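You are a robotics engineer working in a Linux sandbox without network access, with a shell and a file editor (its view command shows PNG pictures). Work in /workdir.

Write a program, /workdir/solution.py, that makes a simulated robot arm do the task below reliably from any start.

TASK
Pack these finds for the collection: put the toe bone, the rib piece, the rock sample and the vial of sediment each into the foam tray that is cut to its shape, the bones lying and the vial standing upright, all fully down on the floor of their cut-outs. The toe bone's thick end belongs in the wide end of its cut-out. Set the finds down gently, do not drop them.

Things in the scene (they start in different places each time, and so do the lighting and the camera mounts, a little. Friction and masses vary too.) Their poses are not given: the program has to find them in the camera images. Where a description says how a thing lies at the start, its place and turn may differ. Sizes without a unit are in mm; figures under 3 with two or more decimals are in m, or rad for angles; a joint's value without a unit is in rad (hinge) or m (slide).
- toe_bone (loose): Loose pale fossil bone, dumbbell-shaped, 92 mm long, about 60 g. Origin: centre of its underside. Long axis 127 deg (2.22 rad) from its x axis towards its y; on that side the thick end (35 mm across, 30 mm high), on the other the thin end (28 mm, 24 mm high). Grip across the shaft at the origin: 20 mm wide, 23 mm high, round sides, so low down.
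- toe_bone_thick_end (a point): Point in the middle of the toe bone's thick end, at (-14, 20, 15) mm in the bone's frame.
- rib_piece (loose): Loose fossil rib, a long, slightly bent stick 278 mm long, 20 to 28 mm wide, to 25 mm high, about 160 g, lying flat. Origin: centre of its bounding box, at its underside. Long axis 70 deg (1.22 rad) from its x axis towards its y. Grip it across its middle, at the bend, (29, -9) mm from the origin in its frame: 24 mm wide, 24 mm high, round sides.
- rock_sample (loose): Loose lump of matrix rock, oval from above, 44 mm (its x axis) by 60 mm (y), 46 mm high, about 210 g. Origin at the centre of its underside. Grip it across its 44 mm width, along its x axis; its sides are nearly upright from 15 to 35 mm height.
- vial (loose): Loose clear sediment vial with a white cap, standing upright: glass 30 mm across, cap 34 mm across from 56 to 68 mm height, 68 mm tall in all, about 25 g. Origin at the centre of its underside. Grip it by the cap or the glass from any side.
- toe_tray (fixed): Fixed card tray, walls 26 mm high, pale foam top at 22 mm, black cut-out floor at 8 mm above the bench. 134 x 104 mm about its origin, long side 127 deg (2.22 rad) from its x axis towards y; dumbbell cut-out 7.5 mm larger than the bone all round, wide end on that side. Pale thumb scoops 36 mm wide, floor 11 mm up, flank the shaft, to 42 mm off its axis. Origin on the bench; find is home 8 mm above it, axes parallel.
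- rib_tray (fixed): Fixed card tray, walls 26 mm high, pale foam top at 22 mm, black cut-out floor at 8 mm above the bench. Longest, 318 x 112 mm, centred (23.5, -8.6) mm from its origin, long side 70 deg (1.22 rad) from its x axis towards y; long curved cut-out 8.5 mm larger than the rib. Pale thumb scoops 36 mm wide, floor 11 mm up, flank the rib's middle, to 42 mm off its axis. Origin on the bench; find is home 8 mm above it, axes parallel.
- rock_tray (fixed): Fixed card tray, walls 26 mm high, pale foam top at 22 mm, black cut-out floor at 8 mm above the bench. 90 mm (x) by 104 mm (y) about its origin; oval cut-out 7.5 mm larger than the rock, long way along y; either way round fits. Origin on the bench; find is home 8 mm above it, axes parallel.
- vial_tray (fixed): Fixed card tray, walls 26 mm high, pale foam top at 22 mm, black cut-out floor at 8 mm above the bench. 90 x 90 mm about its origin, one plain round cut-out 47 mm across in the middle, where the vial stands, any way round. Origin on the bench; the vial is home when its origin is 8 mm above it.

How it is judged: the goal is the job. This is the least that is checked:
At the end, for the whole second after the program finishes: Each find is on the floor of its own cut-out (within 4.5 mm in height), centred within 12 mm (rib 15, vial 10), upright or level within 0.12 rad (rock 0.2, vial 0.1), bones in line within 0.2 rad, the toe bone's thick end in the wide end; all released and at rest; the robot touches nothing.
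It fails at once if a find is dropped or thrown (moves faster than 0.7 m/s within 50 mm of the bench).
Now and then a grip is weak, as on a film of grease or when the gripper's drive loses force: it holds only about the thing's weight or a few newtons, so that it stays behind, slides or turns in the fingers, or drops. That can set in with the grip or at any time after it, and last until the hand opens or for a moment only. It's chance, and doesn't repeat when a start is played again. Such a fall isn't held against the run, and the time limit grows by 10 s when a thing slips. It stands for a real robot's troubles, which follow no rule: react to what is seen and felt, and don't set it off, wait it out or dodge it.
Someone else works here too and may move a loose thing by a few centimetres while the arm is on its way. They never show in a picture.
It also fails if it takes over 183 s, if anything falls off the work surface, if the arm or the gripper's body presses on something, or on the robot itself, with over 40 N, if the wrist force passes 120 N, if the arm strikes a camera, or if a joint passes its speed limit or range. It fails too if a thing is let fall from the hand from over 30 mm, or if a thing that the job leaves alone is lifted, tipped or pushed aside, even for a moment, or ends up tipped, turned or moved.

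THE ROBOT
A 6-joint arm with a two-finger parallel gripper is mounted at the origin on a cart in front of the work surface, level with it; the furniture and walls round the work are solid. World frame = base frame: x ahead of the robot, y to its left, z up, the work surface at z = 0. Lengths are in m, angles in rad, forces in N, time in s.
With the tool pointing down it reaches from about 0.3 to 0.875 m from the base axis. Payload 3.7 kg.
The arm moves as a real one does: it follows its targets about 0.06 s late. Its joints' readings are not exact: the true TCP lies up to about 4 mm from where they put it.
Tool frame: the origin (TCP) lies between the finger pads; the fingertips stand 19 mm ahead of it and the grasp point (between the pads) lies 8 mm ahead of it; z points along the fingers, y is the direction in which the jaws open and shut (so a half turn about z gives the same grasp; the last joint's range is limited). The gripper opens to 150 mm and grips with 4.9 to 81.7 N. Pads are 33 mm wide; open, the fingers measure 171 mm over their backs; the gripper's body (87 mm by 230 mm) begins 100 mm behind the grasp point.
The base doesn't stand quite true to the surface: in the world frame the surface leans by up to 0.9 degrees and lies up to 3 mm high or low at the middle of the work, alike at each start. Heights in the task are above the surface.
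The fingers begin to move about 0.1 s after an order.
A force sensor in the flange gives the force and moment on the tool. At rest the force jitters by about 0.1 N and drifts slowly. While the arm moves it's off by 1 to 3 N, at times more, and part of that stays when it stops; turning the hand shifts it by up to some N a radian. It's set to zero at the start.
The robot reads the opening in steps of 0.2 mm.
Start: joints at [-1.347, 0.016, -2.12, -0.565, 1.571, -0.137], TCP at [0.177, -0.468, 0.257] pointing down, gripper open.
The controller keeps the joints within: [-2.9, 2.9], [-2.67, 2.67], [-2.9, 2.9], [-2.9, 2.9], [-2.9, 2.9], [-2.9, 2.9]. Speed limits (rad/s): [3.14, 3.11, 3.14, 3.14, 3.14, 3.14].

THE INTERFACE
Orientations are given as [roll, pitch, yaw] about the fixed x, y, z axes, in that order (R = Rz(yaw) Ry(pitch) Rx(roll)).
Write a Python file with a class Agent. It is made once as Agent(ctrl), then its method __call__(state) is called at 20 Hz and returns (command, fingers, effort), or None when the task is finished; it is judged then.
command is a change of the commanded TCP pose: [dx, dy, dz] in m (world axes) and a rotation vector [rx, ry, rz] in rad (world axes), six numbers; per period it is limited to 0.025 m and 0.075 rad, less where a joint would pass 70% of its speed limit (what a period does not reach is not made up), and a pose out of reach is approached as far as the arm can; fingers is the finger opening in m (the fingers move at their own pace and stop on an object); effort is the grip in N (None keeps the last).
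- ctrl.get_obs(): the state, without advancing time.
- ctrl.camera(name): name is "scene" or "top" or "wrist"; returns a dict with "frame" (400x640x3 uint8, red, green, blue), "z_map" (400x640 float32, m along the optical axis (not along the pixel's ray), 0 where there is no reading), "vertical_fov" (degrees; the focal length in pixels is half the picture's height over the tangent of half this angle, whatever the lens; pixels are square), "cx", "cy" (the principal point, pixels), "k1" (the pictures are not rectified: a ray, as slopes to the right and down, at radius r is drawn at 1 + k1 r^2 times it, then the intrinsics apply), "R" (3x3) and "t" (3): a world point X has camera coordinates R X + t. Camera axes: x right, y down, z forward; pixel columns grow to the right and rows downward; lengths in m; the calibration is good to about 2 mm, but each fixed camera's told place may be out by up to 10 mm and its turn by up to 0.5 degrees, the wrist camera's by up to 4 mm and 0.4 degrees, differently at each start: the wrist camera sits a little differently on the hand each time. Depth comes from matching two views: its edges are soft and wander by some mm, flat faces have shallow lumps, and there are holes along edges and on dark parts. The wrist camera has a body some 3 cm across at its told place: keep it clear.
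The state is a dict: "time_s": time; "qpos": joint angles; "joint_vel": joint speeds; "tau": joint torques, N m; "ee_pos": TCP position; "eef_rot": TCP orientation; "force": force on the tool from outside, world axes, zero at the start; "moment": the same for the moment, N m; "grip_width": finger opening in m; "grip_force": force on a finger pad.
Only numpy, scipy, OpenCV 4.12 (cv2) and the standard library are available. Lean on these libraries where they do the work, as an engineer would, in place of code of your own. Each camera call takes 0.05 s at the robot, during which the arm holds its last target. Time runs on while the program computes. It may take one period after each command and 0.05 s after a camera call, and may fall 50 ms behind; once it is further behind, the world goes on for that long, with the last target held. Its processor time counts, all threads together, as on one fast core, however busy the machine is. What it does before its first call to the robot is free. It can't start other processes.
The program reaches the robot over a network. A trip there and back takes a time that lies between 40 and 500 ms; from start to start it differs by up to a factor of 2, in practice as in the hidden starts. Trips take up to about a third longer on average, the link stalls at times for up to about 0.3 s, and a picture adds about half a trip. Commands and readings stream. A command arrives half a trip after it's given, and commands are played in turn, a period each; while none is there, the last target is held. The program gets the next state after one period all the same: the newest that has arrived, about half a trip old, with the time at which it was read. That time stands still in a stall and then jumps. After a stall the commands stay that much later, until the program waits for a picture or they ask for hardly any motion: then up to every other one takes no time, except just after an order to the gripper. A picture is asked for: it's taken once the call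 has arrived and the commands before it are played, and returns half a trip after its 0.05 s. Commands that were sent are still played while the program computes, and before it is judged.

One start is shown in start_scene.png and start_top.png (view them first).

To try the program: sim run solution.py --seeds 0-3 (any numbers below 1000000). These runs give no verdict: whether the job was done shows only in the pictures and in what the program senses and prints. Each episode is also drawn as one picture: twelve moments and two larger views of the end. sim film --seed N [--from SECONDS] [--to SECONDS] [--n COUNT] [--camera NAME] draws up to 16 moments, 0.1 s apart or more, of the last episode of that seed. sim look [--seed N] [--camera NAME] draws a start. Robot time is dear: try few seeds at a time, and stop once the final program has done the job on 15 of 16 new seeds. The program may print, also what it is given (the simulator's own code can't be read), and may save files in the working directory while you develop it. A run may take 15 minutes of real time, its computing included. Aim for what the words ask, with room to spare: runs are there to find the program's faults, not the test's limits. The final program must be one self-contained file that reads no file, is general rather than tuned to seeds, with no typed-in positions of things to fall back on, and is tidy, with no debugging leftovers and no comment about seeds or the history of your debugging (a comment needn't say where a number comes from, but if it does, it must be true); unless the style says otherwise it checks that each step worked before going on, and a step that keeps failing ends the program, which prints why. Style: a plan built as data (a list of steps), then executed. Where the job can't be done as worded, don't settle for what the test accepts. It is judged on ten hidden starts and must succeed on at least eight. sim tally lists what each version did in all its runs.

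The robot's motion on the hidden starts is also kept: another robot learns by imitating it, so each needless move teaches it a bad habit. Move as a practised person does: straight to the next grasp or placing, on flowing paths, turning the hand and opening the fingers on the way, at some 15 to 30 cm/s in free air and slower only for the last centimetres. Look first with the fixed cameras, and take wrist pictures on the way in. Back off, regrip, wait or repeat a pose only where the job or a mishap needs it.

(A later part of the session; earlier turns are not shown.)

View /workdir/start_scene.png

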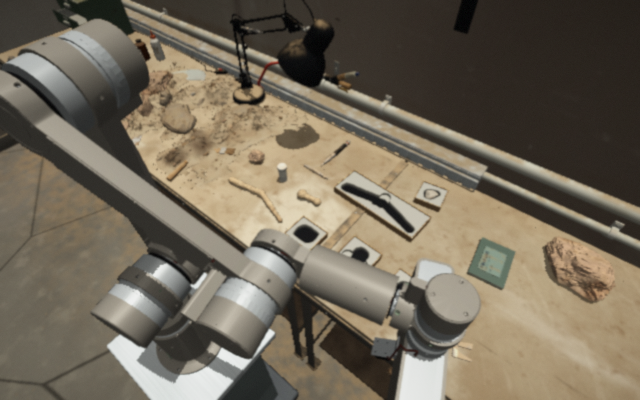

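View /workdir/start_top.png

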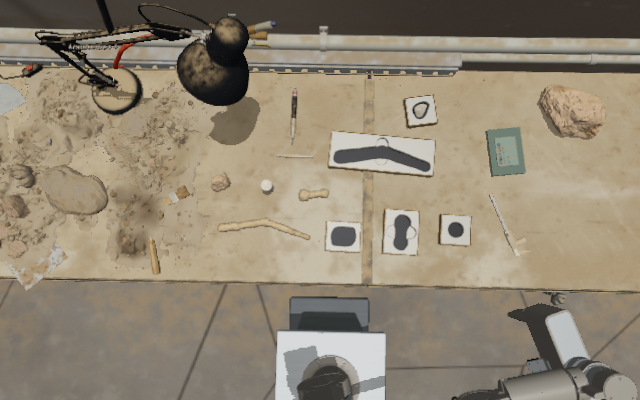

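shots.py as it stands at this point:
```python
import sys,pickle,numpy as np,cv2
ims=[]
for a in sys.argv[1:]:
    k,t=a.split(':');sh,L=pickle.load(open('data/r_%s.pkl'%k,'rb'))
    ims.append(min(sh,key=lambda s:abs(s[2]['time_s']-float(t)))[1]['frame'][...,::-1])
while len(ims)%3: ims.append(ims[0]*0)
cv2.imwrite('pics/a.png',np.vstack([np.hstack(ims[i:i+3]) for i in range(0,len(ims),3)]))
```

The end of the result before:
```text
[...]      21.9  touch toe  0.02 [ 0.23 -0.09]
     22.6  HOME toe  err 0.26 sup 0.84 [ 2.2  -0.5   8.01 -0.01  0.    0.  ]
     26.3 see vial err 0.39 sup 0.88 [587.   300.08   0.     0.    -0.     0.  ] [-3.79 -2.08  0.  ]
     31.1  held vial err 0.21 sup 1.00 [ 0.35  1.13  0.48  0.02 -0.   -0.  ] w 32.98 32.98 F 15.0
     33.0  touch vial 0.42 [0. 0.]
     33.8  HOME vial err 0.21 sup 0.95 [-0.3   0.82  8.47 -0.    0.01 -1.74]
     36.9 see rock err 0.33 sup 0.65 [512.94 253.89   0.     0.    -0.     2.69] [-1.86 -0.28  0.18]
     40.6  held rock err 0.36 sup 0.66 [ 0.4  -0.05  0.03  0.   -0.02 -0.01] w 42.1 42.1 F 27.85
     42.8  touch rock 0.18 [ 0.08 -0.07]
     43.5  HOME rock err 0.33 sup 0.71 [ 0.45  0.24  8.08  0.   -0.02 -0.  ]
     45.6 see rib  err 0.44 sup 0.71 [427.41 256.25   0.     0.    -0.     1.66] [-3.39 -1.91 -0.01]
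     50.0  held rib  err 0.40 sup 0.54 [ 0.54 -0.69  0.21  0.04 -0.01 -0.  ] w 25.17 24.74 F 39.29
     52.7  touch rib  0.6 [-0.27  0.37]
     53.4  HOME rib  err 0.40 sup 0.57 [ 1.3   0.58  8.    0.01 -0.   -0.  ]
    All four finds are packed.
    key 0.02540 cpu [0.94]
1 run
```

```bash
cd /workdir; sim run solution.py --seeds 100-107; cat > ends.py <<'E'
import sys,glob,os,cv2,numpy as np
ims=[]
for s in range(int(sys.argv[1]),int(sys.argv[2])+1):
    im=cv2.imread(max(glob.glob('pics/film_*_%d.png'%s),key=os.path.getmtime))[675:];im=np.hstack([im[:360,60:540],im[:360,700:1180]]).copy()
    cv2.putText(im,str(s),(490,340),0,1,(0,255,255),2);ims.append(im)
cv2.imwrite('pics/a.png',np.vstack([np.hstack(ims[i:i+2]) for i in range(0,len(ims),2)]))
E
python3 ends.py 100 107
```

View /workdir/pics/a.png

```text
seed 100: ran (45.32 s, 0.6 s of it while the program computed)
  peaks (forces smoothed over 0.04 s; joint_speed as a share of its limit): {'wrist_N': 10.7, 'joint_speed': 0.58}
  printed:
    All four finds are packed.
seed 101: ran (43.18 s, 0.54 s of it while the program computed)
  peaks (forces smoothed over 0.04 s; joint_speed as a share of its limit): {'wrist_N': 18.62, 'joint_speed': 0.54}
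  printed:
    All four finds are packed.
seed 102: ran (45.11 s, 0.62 s of it while the program computed)
  peaks (forces smoothed over 0.04 s; joint_speed as a share of its limit): {'wrist_N': 14.16, 'joint_speed': 0.36}; upsets: ['toe_bone was moved 26 mm at 3.8 s']
  printed:
    All four finds are packed.
seed 103: ran (49.96 s, 0.58 s of it while the program computed)
  peaks (forces smoothed over 0.04 s; joint_speed as a share of its limit): {'wrist_N': 15.96, 'joint_speed': 0.56}; upsets: ['toe_bone was moved 18 mm at 4.2 s']
  printed:
    37.1 s, carry (toe bone): the grip is weak
    All four finds are packed.
seed 104: ran (46.38 s, 0.54 s of it while the program computed)
  peaks (forces smoothed over 0.04 s; joint_speed as a share of its limit): {'wrist_N': 16.16, 'joint_speed': 0.42}
  printed:
    All four finds are packed.
seed 105: ran (47.14 s, 0.47 s of it while the program computed)
  peaks (forces smoothed over 0.04 s; joint_speed as a share of its limit): {'wrist_N': 22.0, 'joint_speed': 0.43}; upsets: ['toe_bone was moved 29 mm at 4.9 s']
  printed:
    All four finds are packed.
seed 106: ran (52.43 s, 1.01 s of it while the program computed)
  peaks (forces smoothed over 0.04 s; joint_speed as a share of its limit): {'wrist_N': 18.86, 'joint_speed': 0.32}
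  printed:
    7.5 s, carry (rib piece): the grip is weak
    All four finds are packed.
seed 107: ran (44.23 s, 0.65 s of it while the program computed)
  peaks (forces smoothed over 0.04 s; joint_speed as a share of its limit): {'wrist_N': 17.91, 'joint_speed': 0.45}
  printed:
    All four finds are packed.
seed 100 drawn, picture: /workdir/pics/film_49_100.png
seed 101 drawn, picture: /workdir/pics/film_49_101.png
seed 102 drawn, picture: /workdir/pics/film_49_102.png
seed 103 drawn, picture: /workdir/pics/film_49_103.png
seed 104 drawn, picture: /workdir/pics/film_49_104.png
seed 105 drawn, picture: /workdir/pics/film_49_105.png
seed 106 drawn, picture: /workdir/pics/film_49_106.png
seed 107 drawn, picture: /workdir/pics/film_49_107.png
8 run
```

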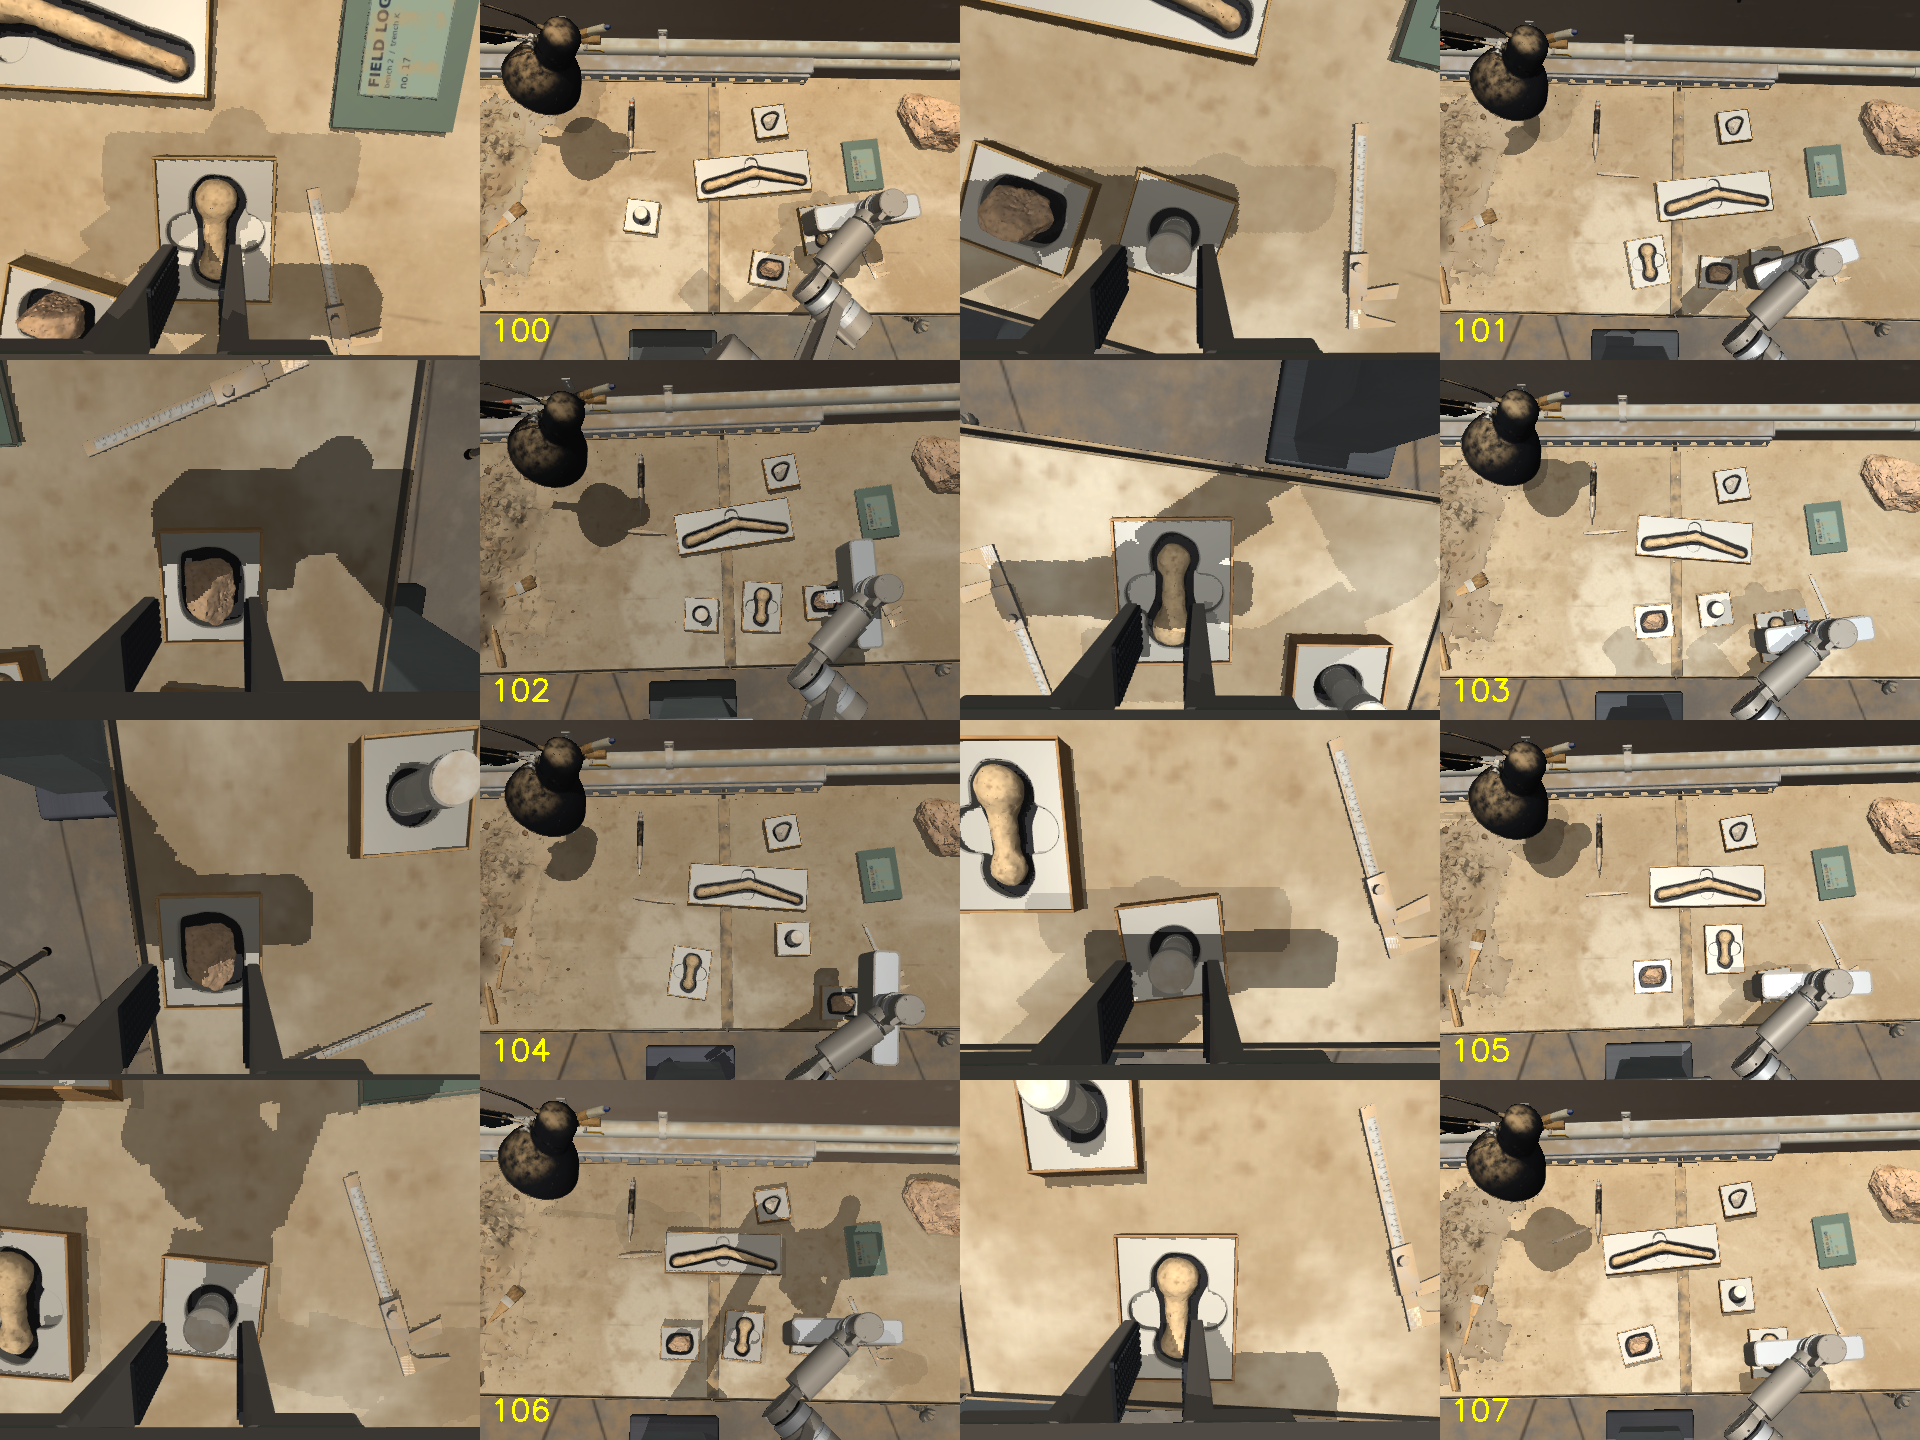

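```bash
cd /workdir; sim run solution.py --seeds 108-115 | grep -v drawn; python3 ends.py 108 115; sim tally
```

View /workdir/pics/a.png

```text
seed 108: ran (45.25 s, 0.66 s of it while the program computed)
  peaks (forces smoothed over 0.04 s; joint_speed as a share of its limit): {'wrist_N': 14.22, 'joint_speed': 0.56}; upsets: ['toe_bone was moved 27 mm at 4.7 s']
  printed:
    All four finds are packed.
seed 109: ran (43.22 s, 0.81 s of it while the program computed)
  peaks (forces smoothed over 0.04 s; joint_speed as a share of its limit): {'wrist_N': 17.33, 'joint_speed': 0.51}
  printed:
    All four finds are packed.
seed 110: ran (65.28 s, 0.75 s of it while the program computed)
  peaks (forces smoothed over 0.04 s; joint_speed as a share of its limit): {'wrist_N': 18.98, 'joint_speed': 0.57}
  printed:
    20.2 s, carry (rock sample): the grip is weak
    50.1 s, lower (toe bone): it has shifted in the fingers
    All four finds are packed.
seed 111: ran (67.91 s, 0.91 s of it while the program computed)
  peaks (forces smoothed over 0.04 s; joint_speed as a share of its limit): {'wrist_N': 13.24, 'joint_speed': 0.6}
  printed:
    8.7 s, set_down (toe bone): it slipped out of the fingers
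    12.2 s, grasp (toe bone): it is turned otherwise than planned
    47.2 s, carry (vial): the grip is weak
    All four finds are packed.
seed 112: ran (46.21 s, 0.68 s of it while the program computed)
  peaks (forces smoothed over 0.04 s; joint_speed as a share of its limit): {'wrist_N': 12.23, 'joint_speed': 0.36}
  printed:
    All four finds are packed.
seed 113: ran (50.2 s, 0.51 s of it while the program computed)
  peaks (forces smoothed over 0.04 s; joint_speed as a share of its limit): {'wrist_N': 15.2, 'joint_speed': 0.29}
  printed:
    28.1 s, carry (toe bone): the grip is weak
    28.5 s, set_down (toe bone): it slipped out of the fingers
    All four finds are packed.
seed 114: ran (49.6 s, 0.71 s of it while the program computed)
  peaks (forces smoothed over 0.04 s; joint_speed as a share of its limit): {'wrist_N': 21.05, 'joint_speed': 0.32}
  printed:
    11.6 s, lower (rib piece): it stopped short of the floor
    All four finds are packed.
seed 115: ran (46.98 s, 0.57 s of it while the program computed)
  peaks (forces smoothed over 0.04 s; joint_speed as a share of its limit): {'wrist_N': 15.8, 'joint_speed': 0.6}
  printed:
    All four finds are packed.
8 run
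versions 1-2: 13 runs
version 3, explore2.py: 1 runs, on seeds 0; peak wrist force 55 N, highest fall 0 mm, largest shift of a thing to be left alone 0 mm
version 4, dev.py: 3 runs, on seeds 0-2; peak wrist force 17 N, highest fall 0 mm, largest shift of a thing to be left alone 0 mm
version 5, dev.py: 4 runs, on seeds 0,2-4; peak wrist force 52 N, highest fall 0 mm, largest shift of a thing to be left alone 0 mm
version 6, dev.py: 8 runs, on seeds 2,5-11; peak wrist force 18 N, highest fall 0 mm, largest shift of a thing to be left alone 0 mm
version 7, st.py: 2 runs, on seeds 3,7; peak wrist force 26 N, highest fall 4 mm, largest shift of a thing to be left alone 0 mm
version 8, st.py: 2 runs, on seeds 7,10; peak wrist force 26 N, highest fall 11 mm, largest shift of a thing to be left alone 0 mm
version 9, sc.py: 2 runs, on seeds 9,11; peak wrist force 4 N, highest fall 0 mm, largest shift of a thing to be left alone 0 mm
version 10, st.py: 2 runs, on seeds 10-11; peak wrist force 25 N, highest fall 1 mm, largest shift of a thing to be left alone 0 mm
version 11, st.py: 2 runs, on seeds 9,11; peak wrist force 17 N, highest fall 1 mm, largest shift of a thing to be left alone 0 mm
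version 12, st.py: 1 runs, on seeds 9; peak wrist force 17 N, highest fall 0 mm, largest shift of a thing to be left alone 0 mm
version 13, st.py: 1 runs, on seeds 9; peak wrist force 19 N, highest fall 0 mm, largest shift of a thing to be left alone 0 mm
version 14, solution.py as it stands: 16 runs, on seeds 100-115; peak wrist force 22 N, highest fall 0 mm, largest shift of a thing to be left alone 0 mm
```

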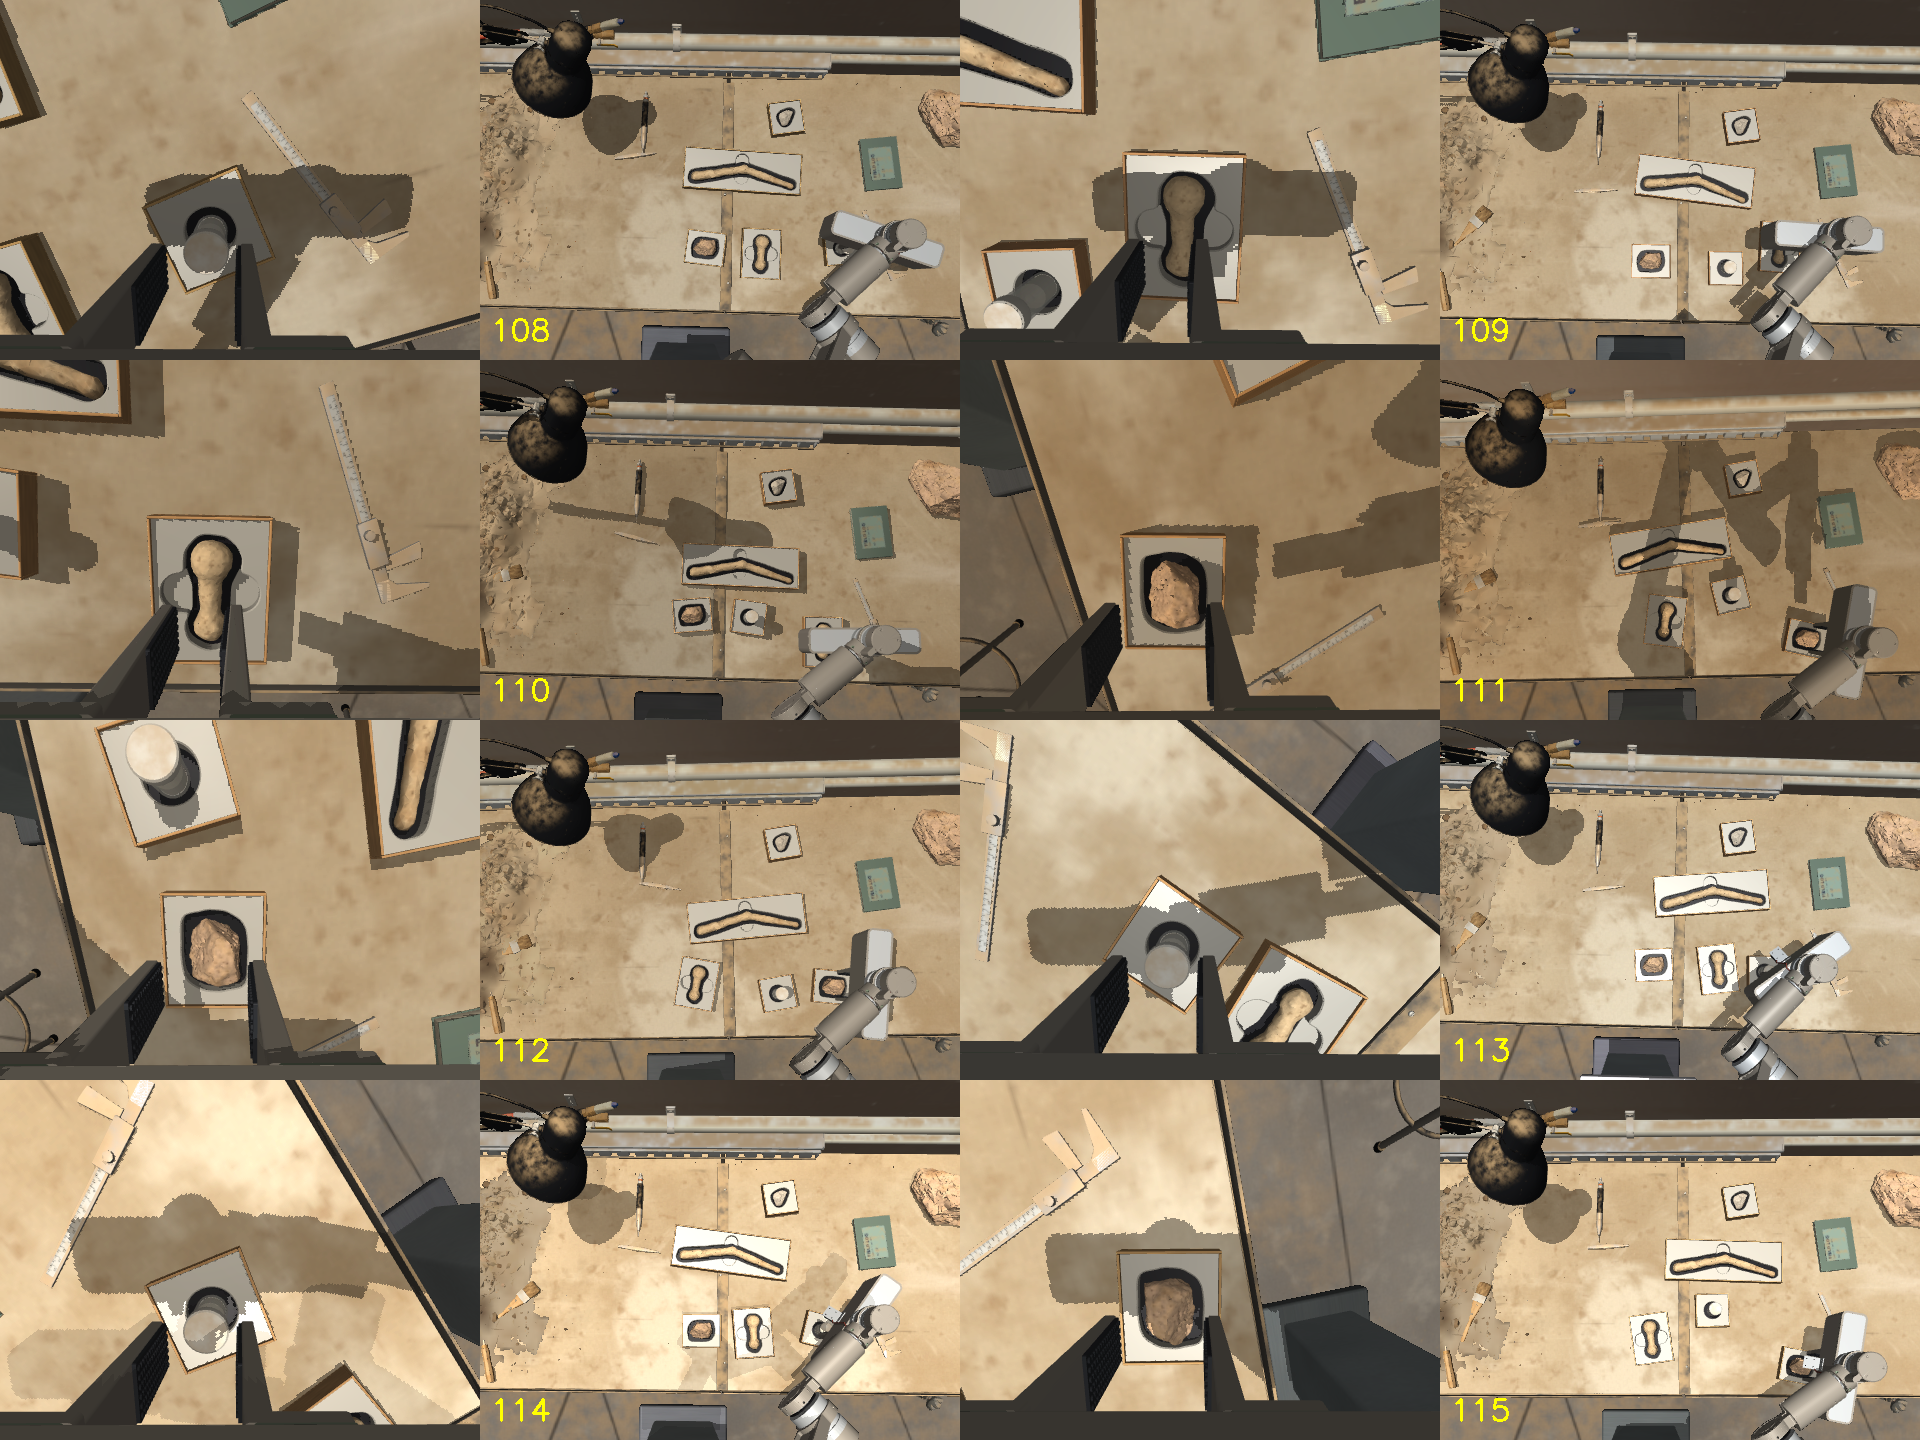

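```bash
cd /workdir; for a in "111 7.4 9.2" "113 27.6 28.8" "114 10.4 12.0"; do set -- $a; sim film --seed $1 --from $2 --to $3 --n 8 --camera wrist; done | awk '{print $2}' > f.txt; python3 -c "
import cv2,numpy as np
im=np.vstack([cv2.imread(p.strip()) for p in open('f.txt')]);cv2.imwrite('pics/a.png',im)"; grep -n "seed\|open(\|pickle\|note(" solution.py
```

View /workdir/pics/a.png

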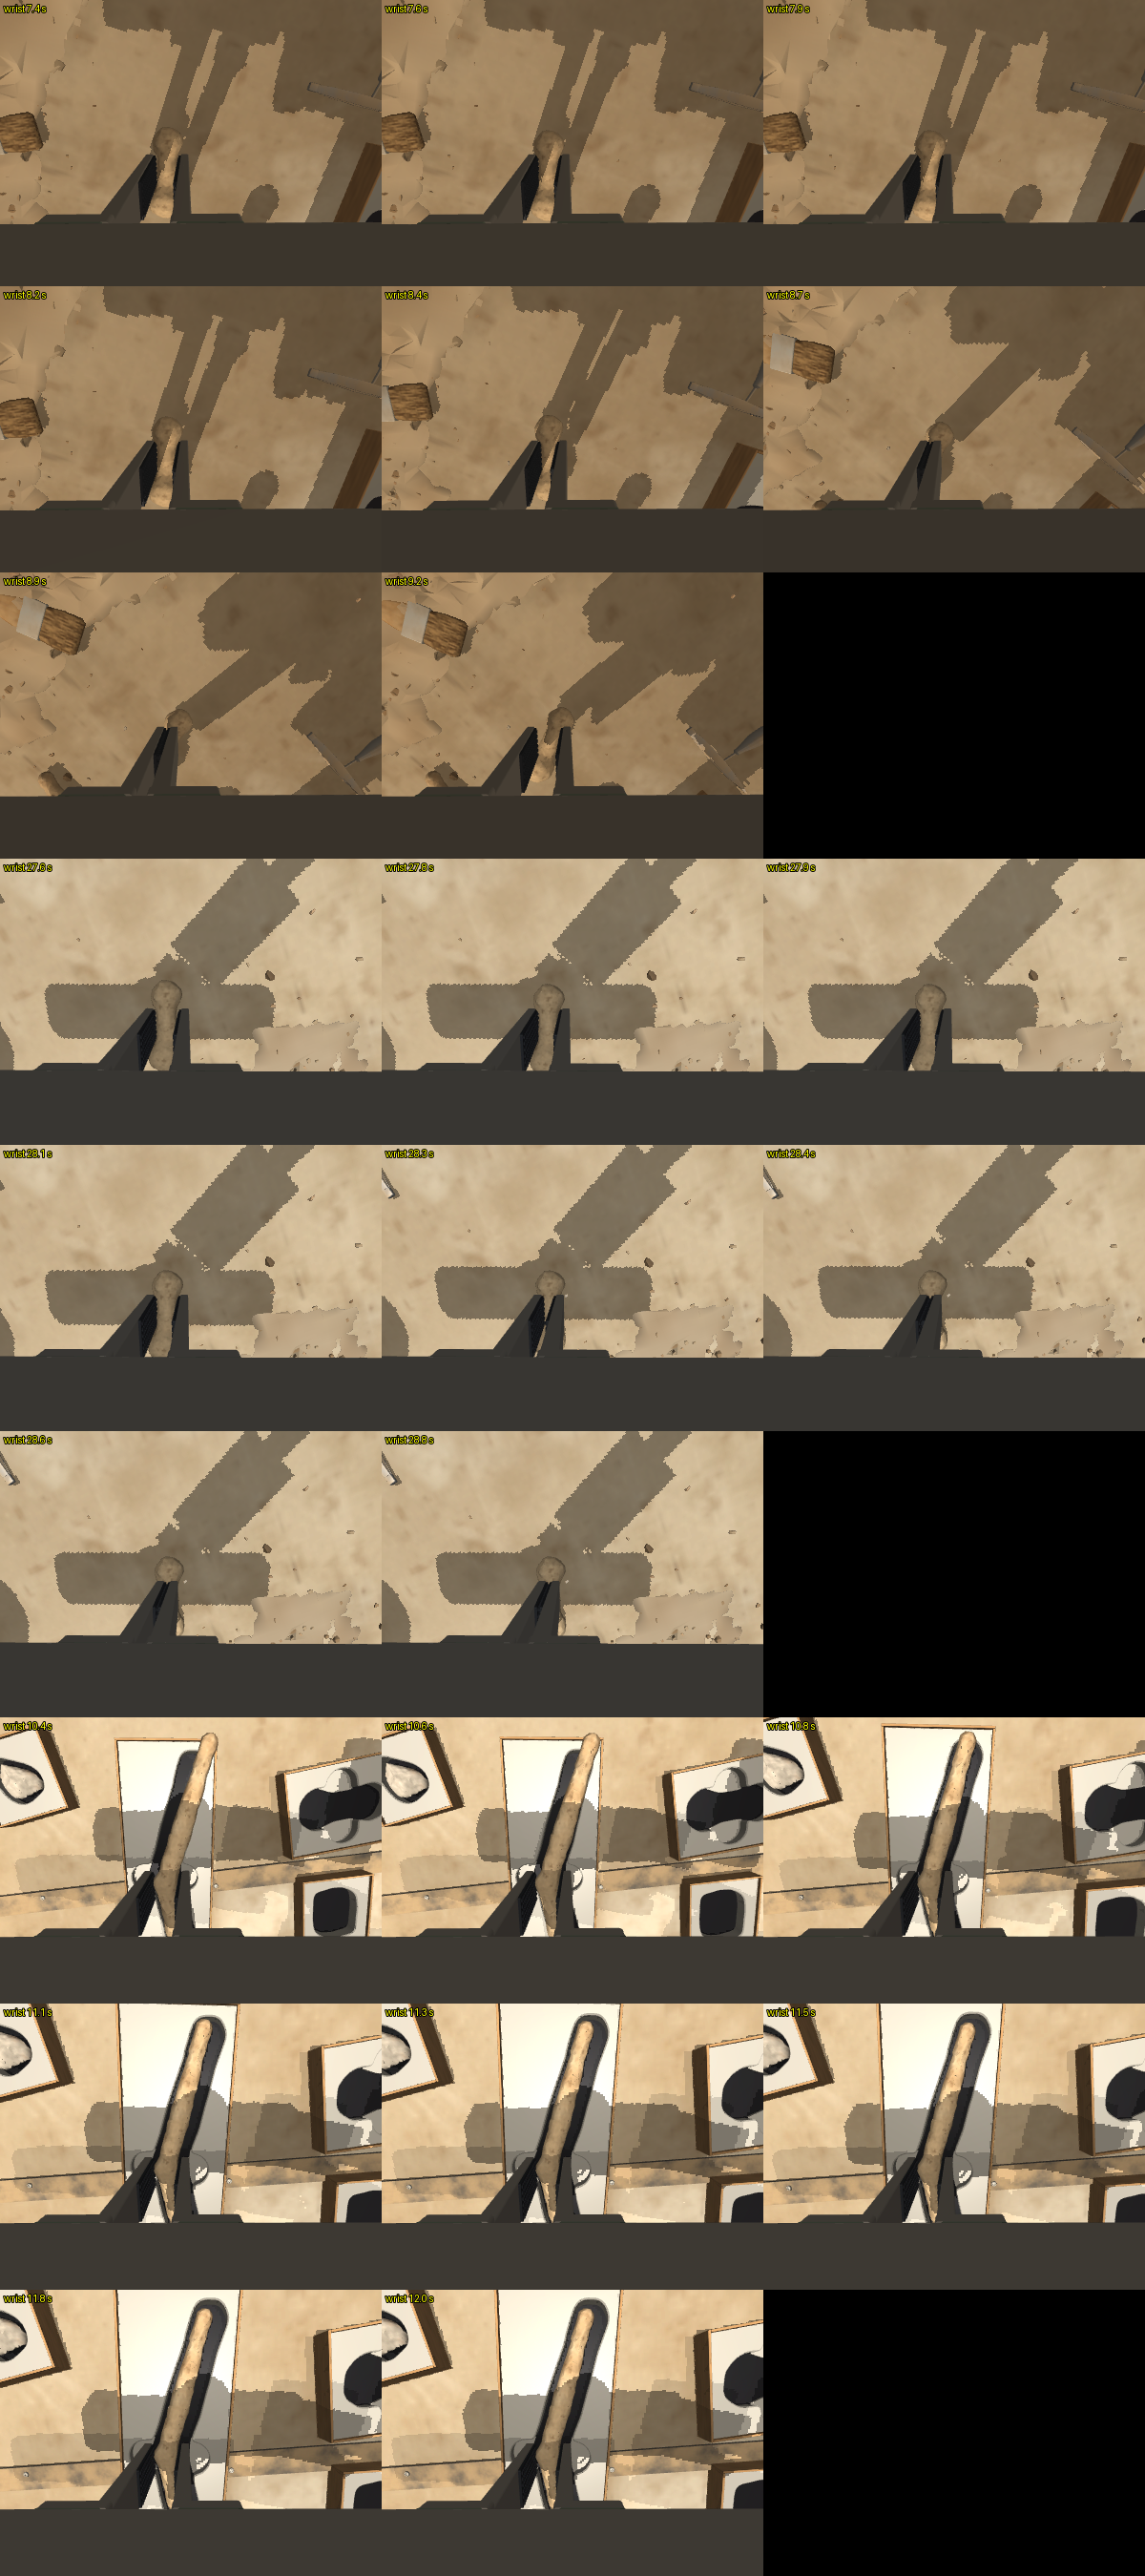

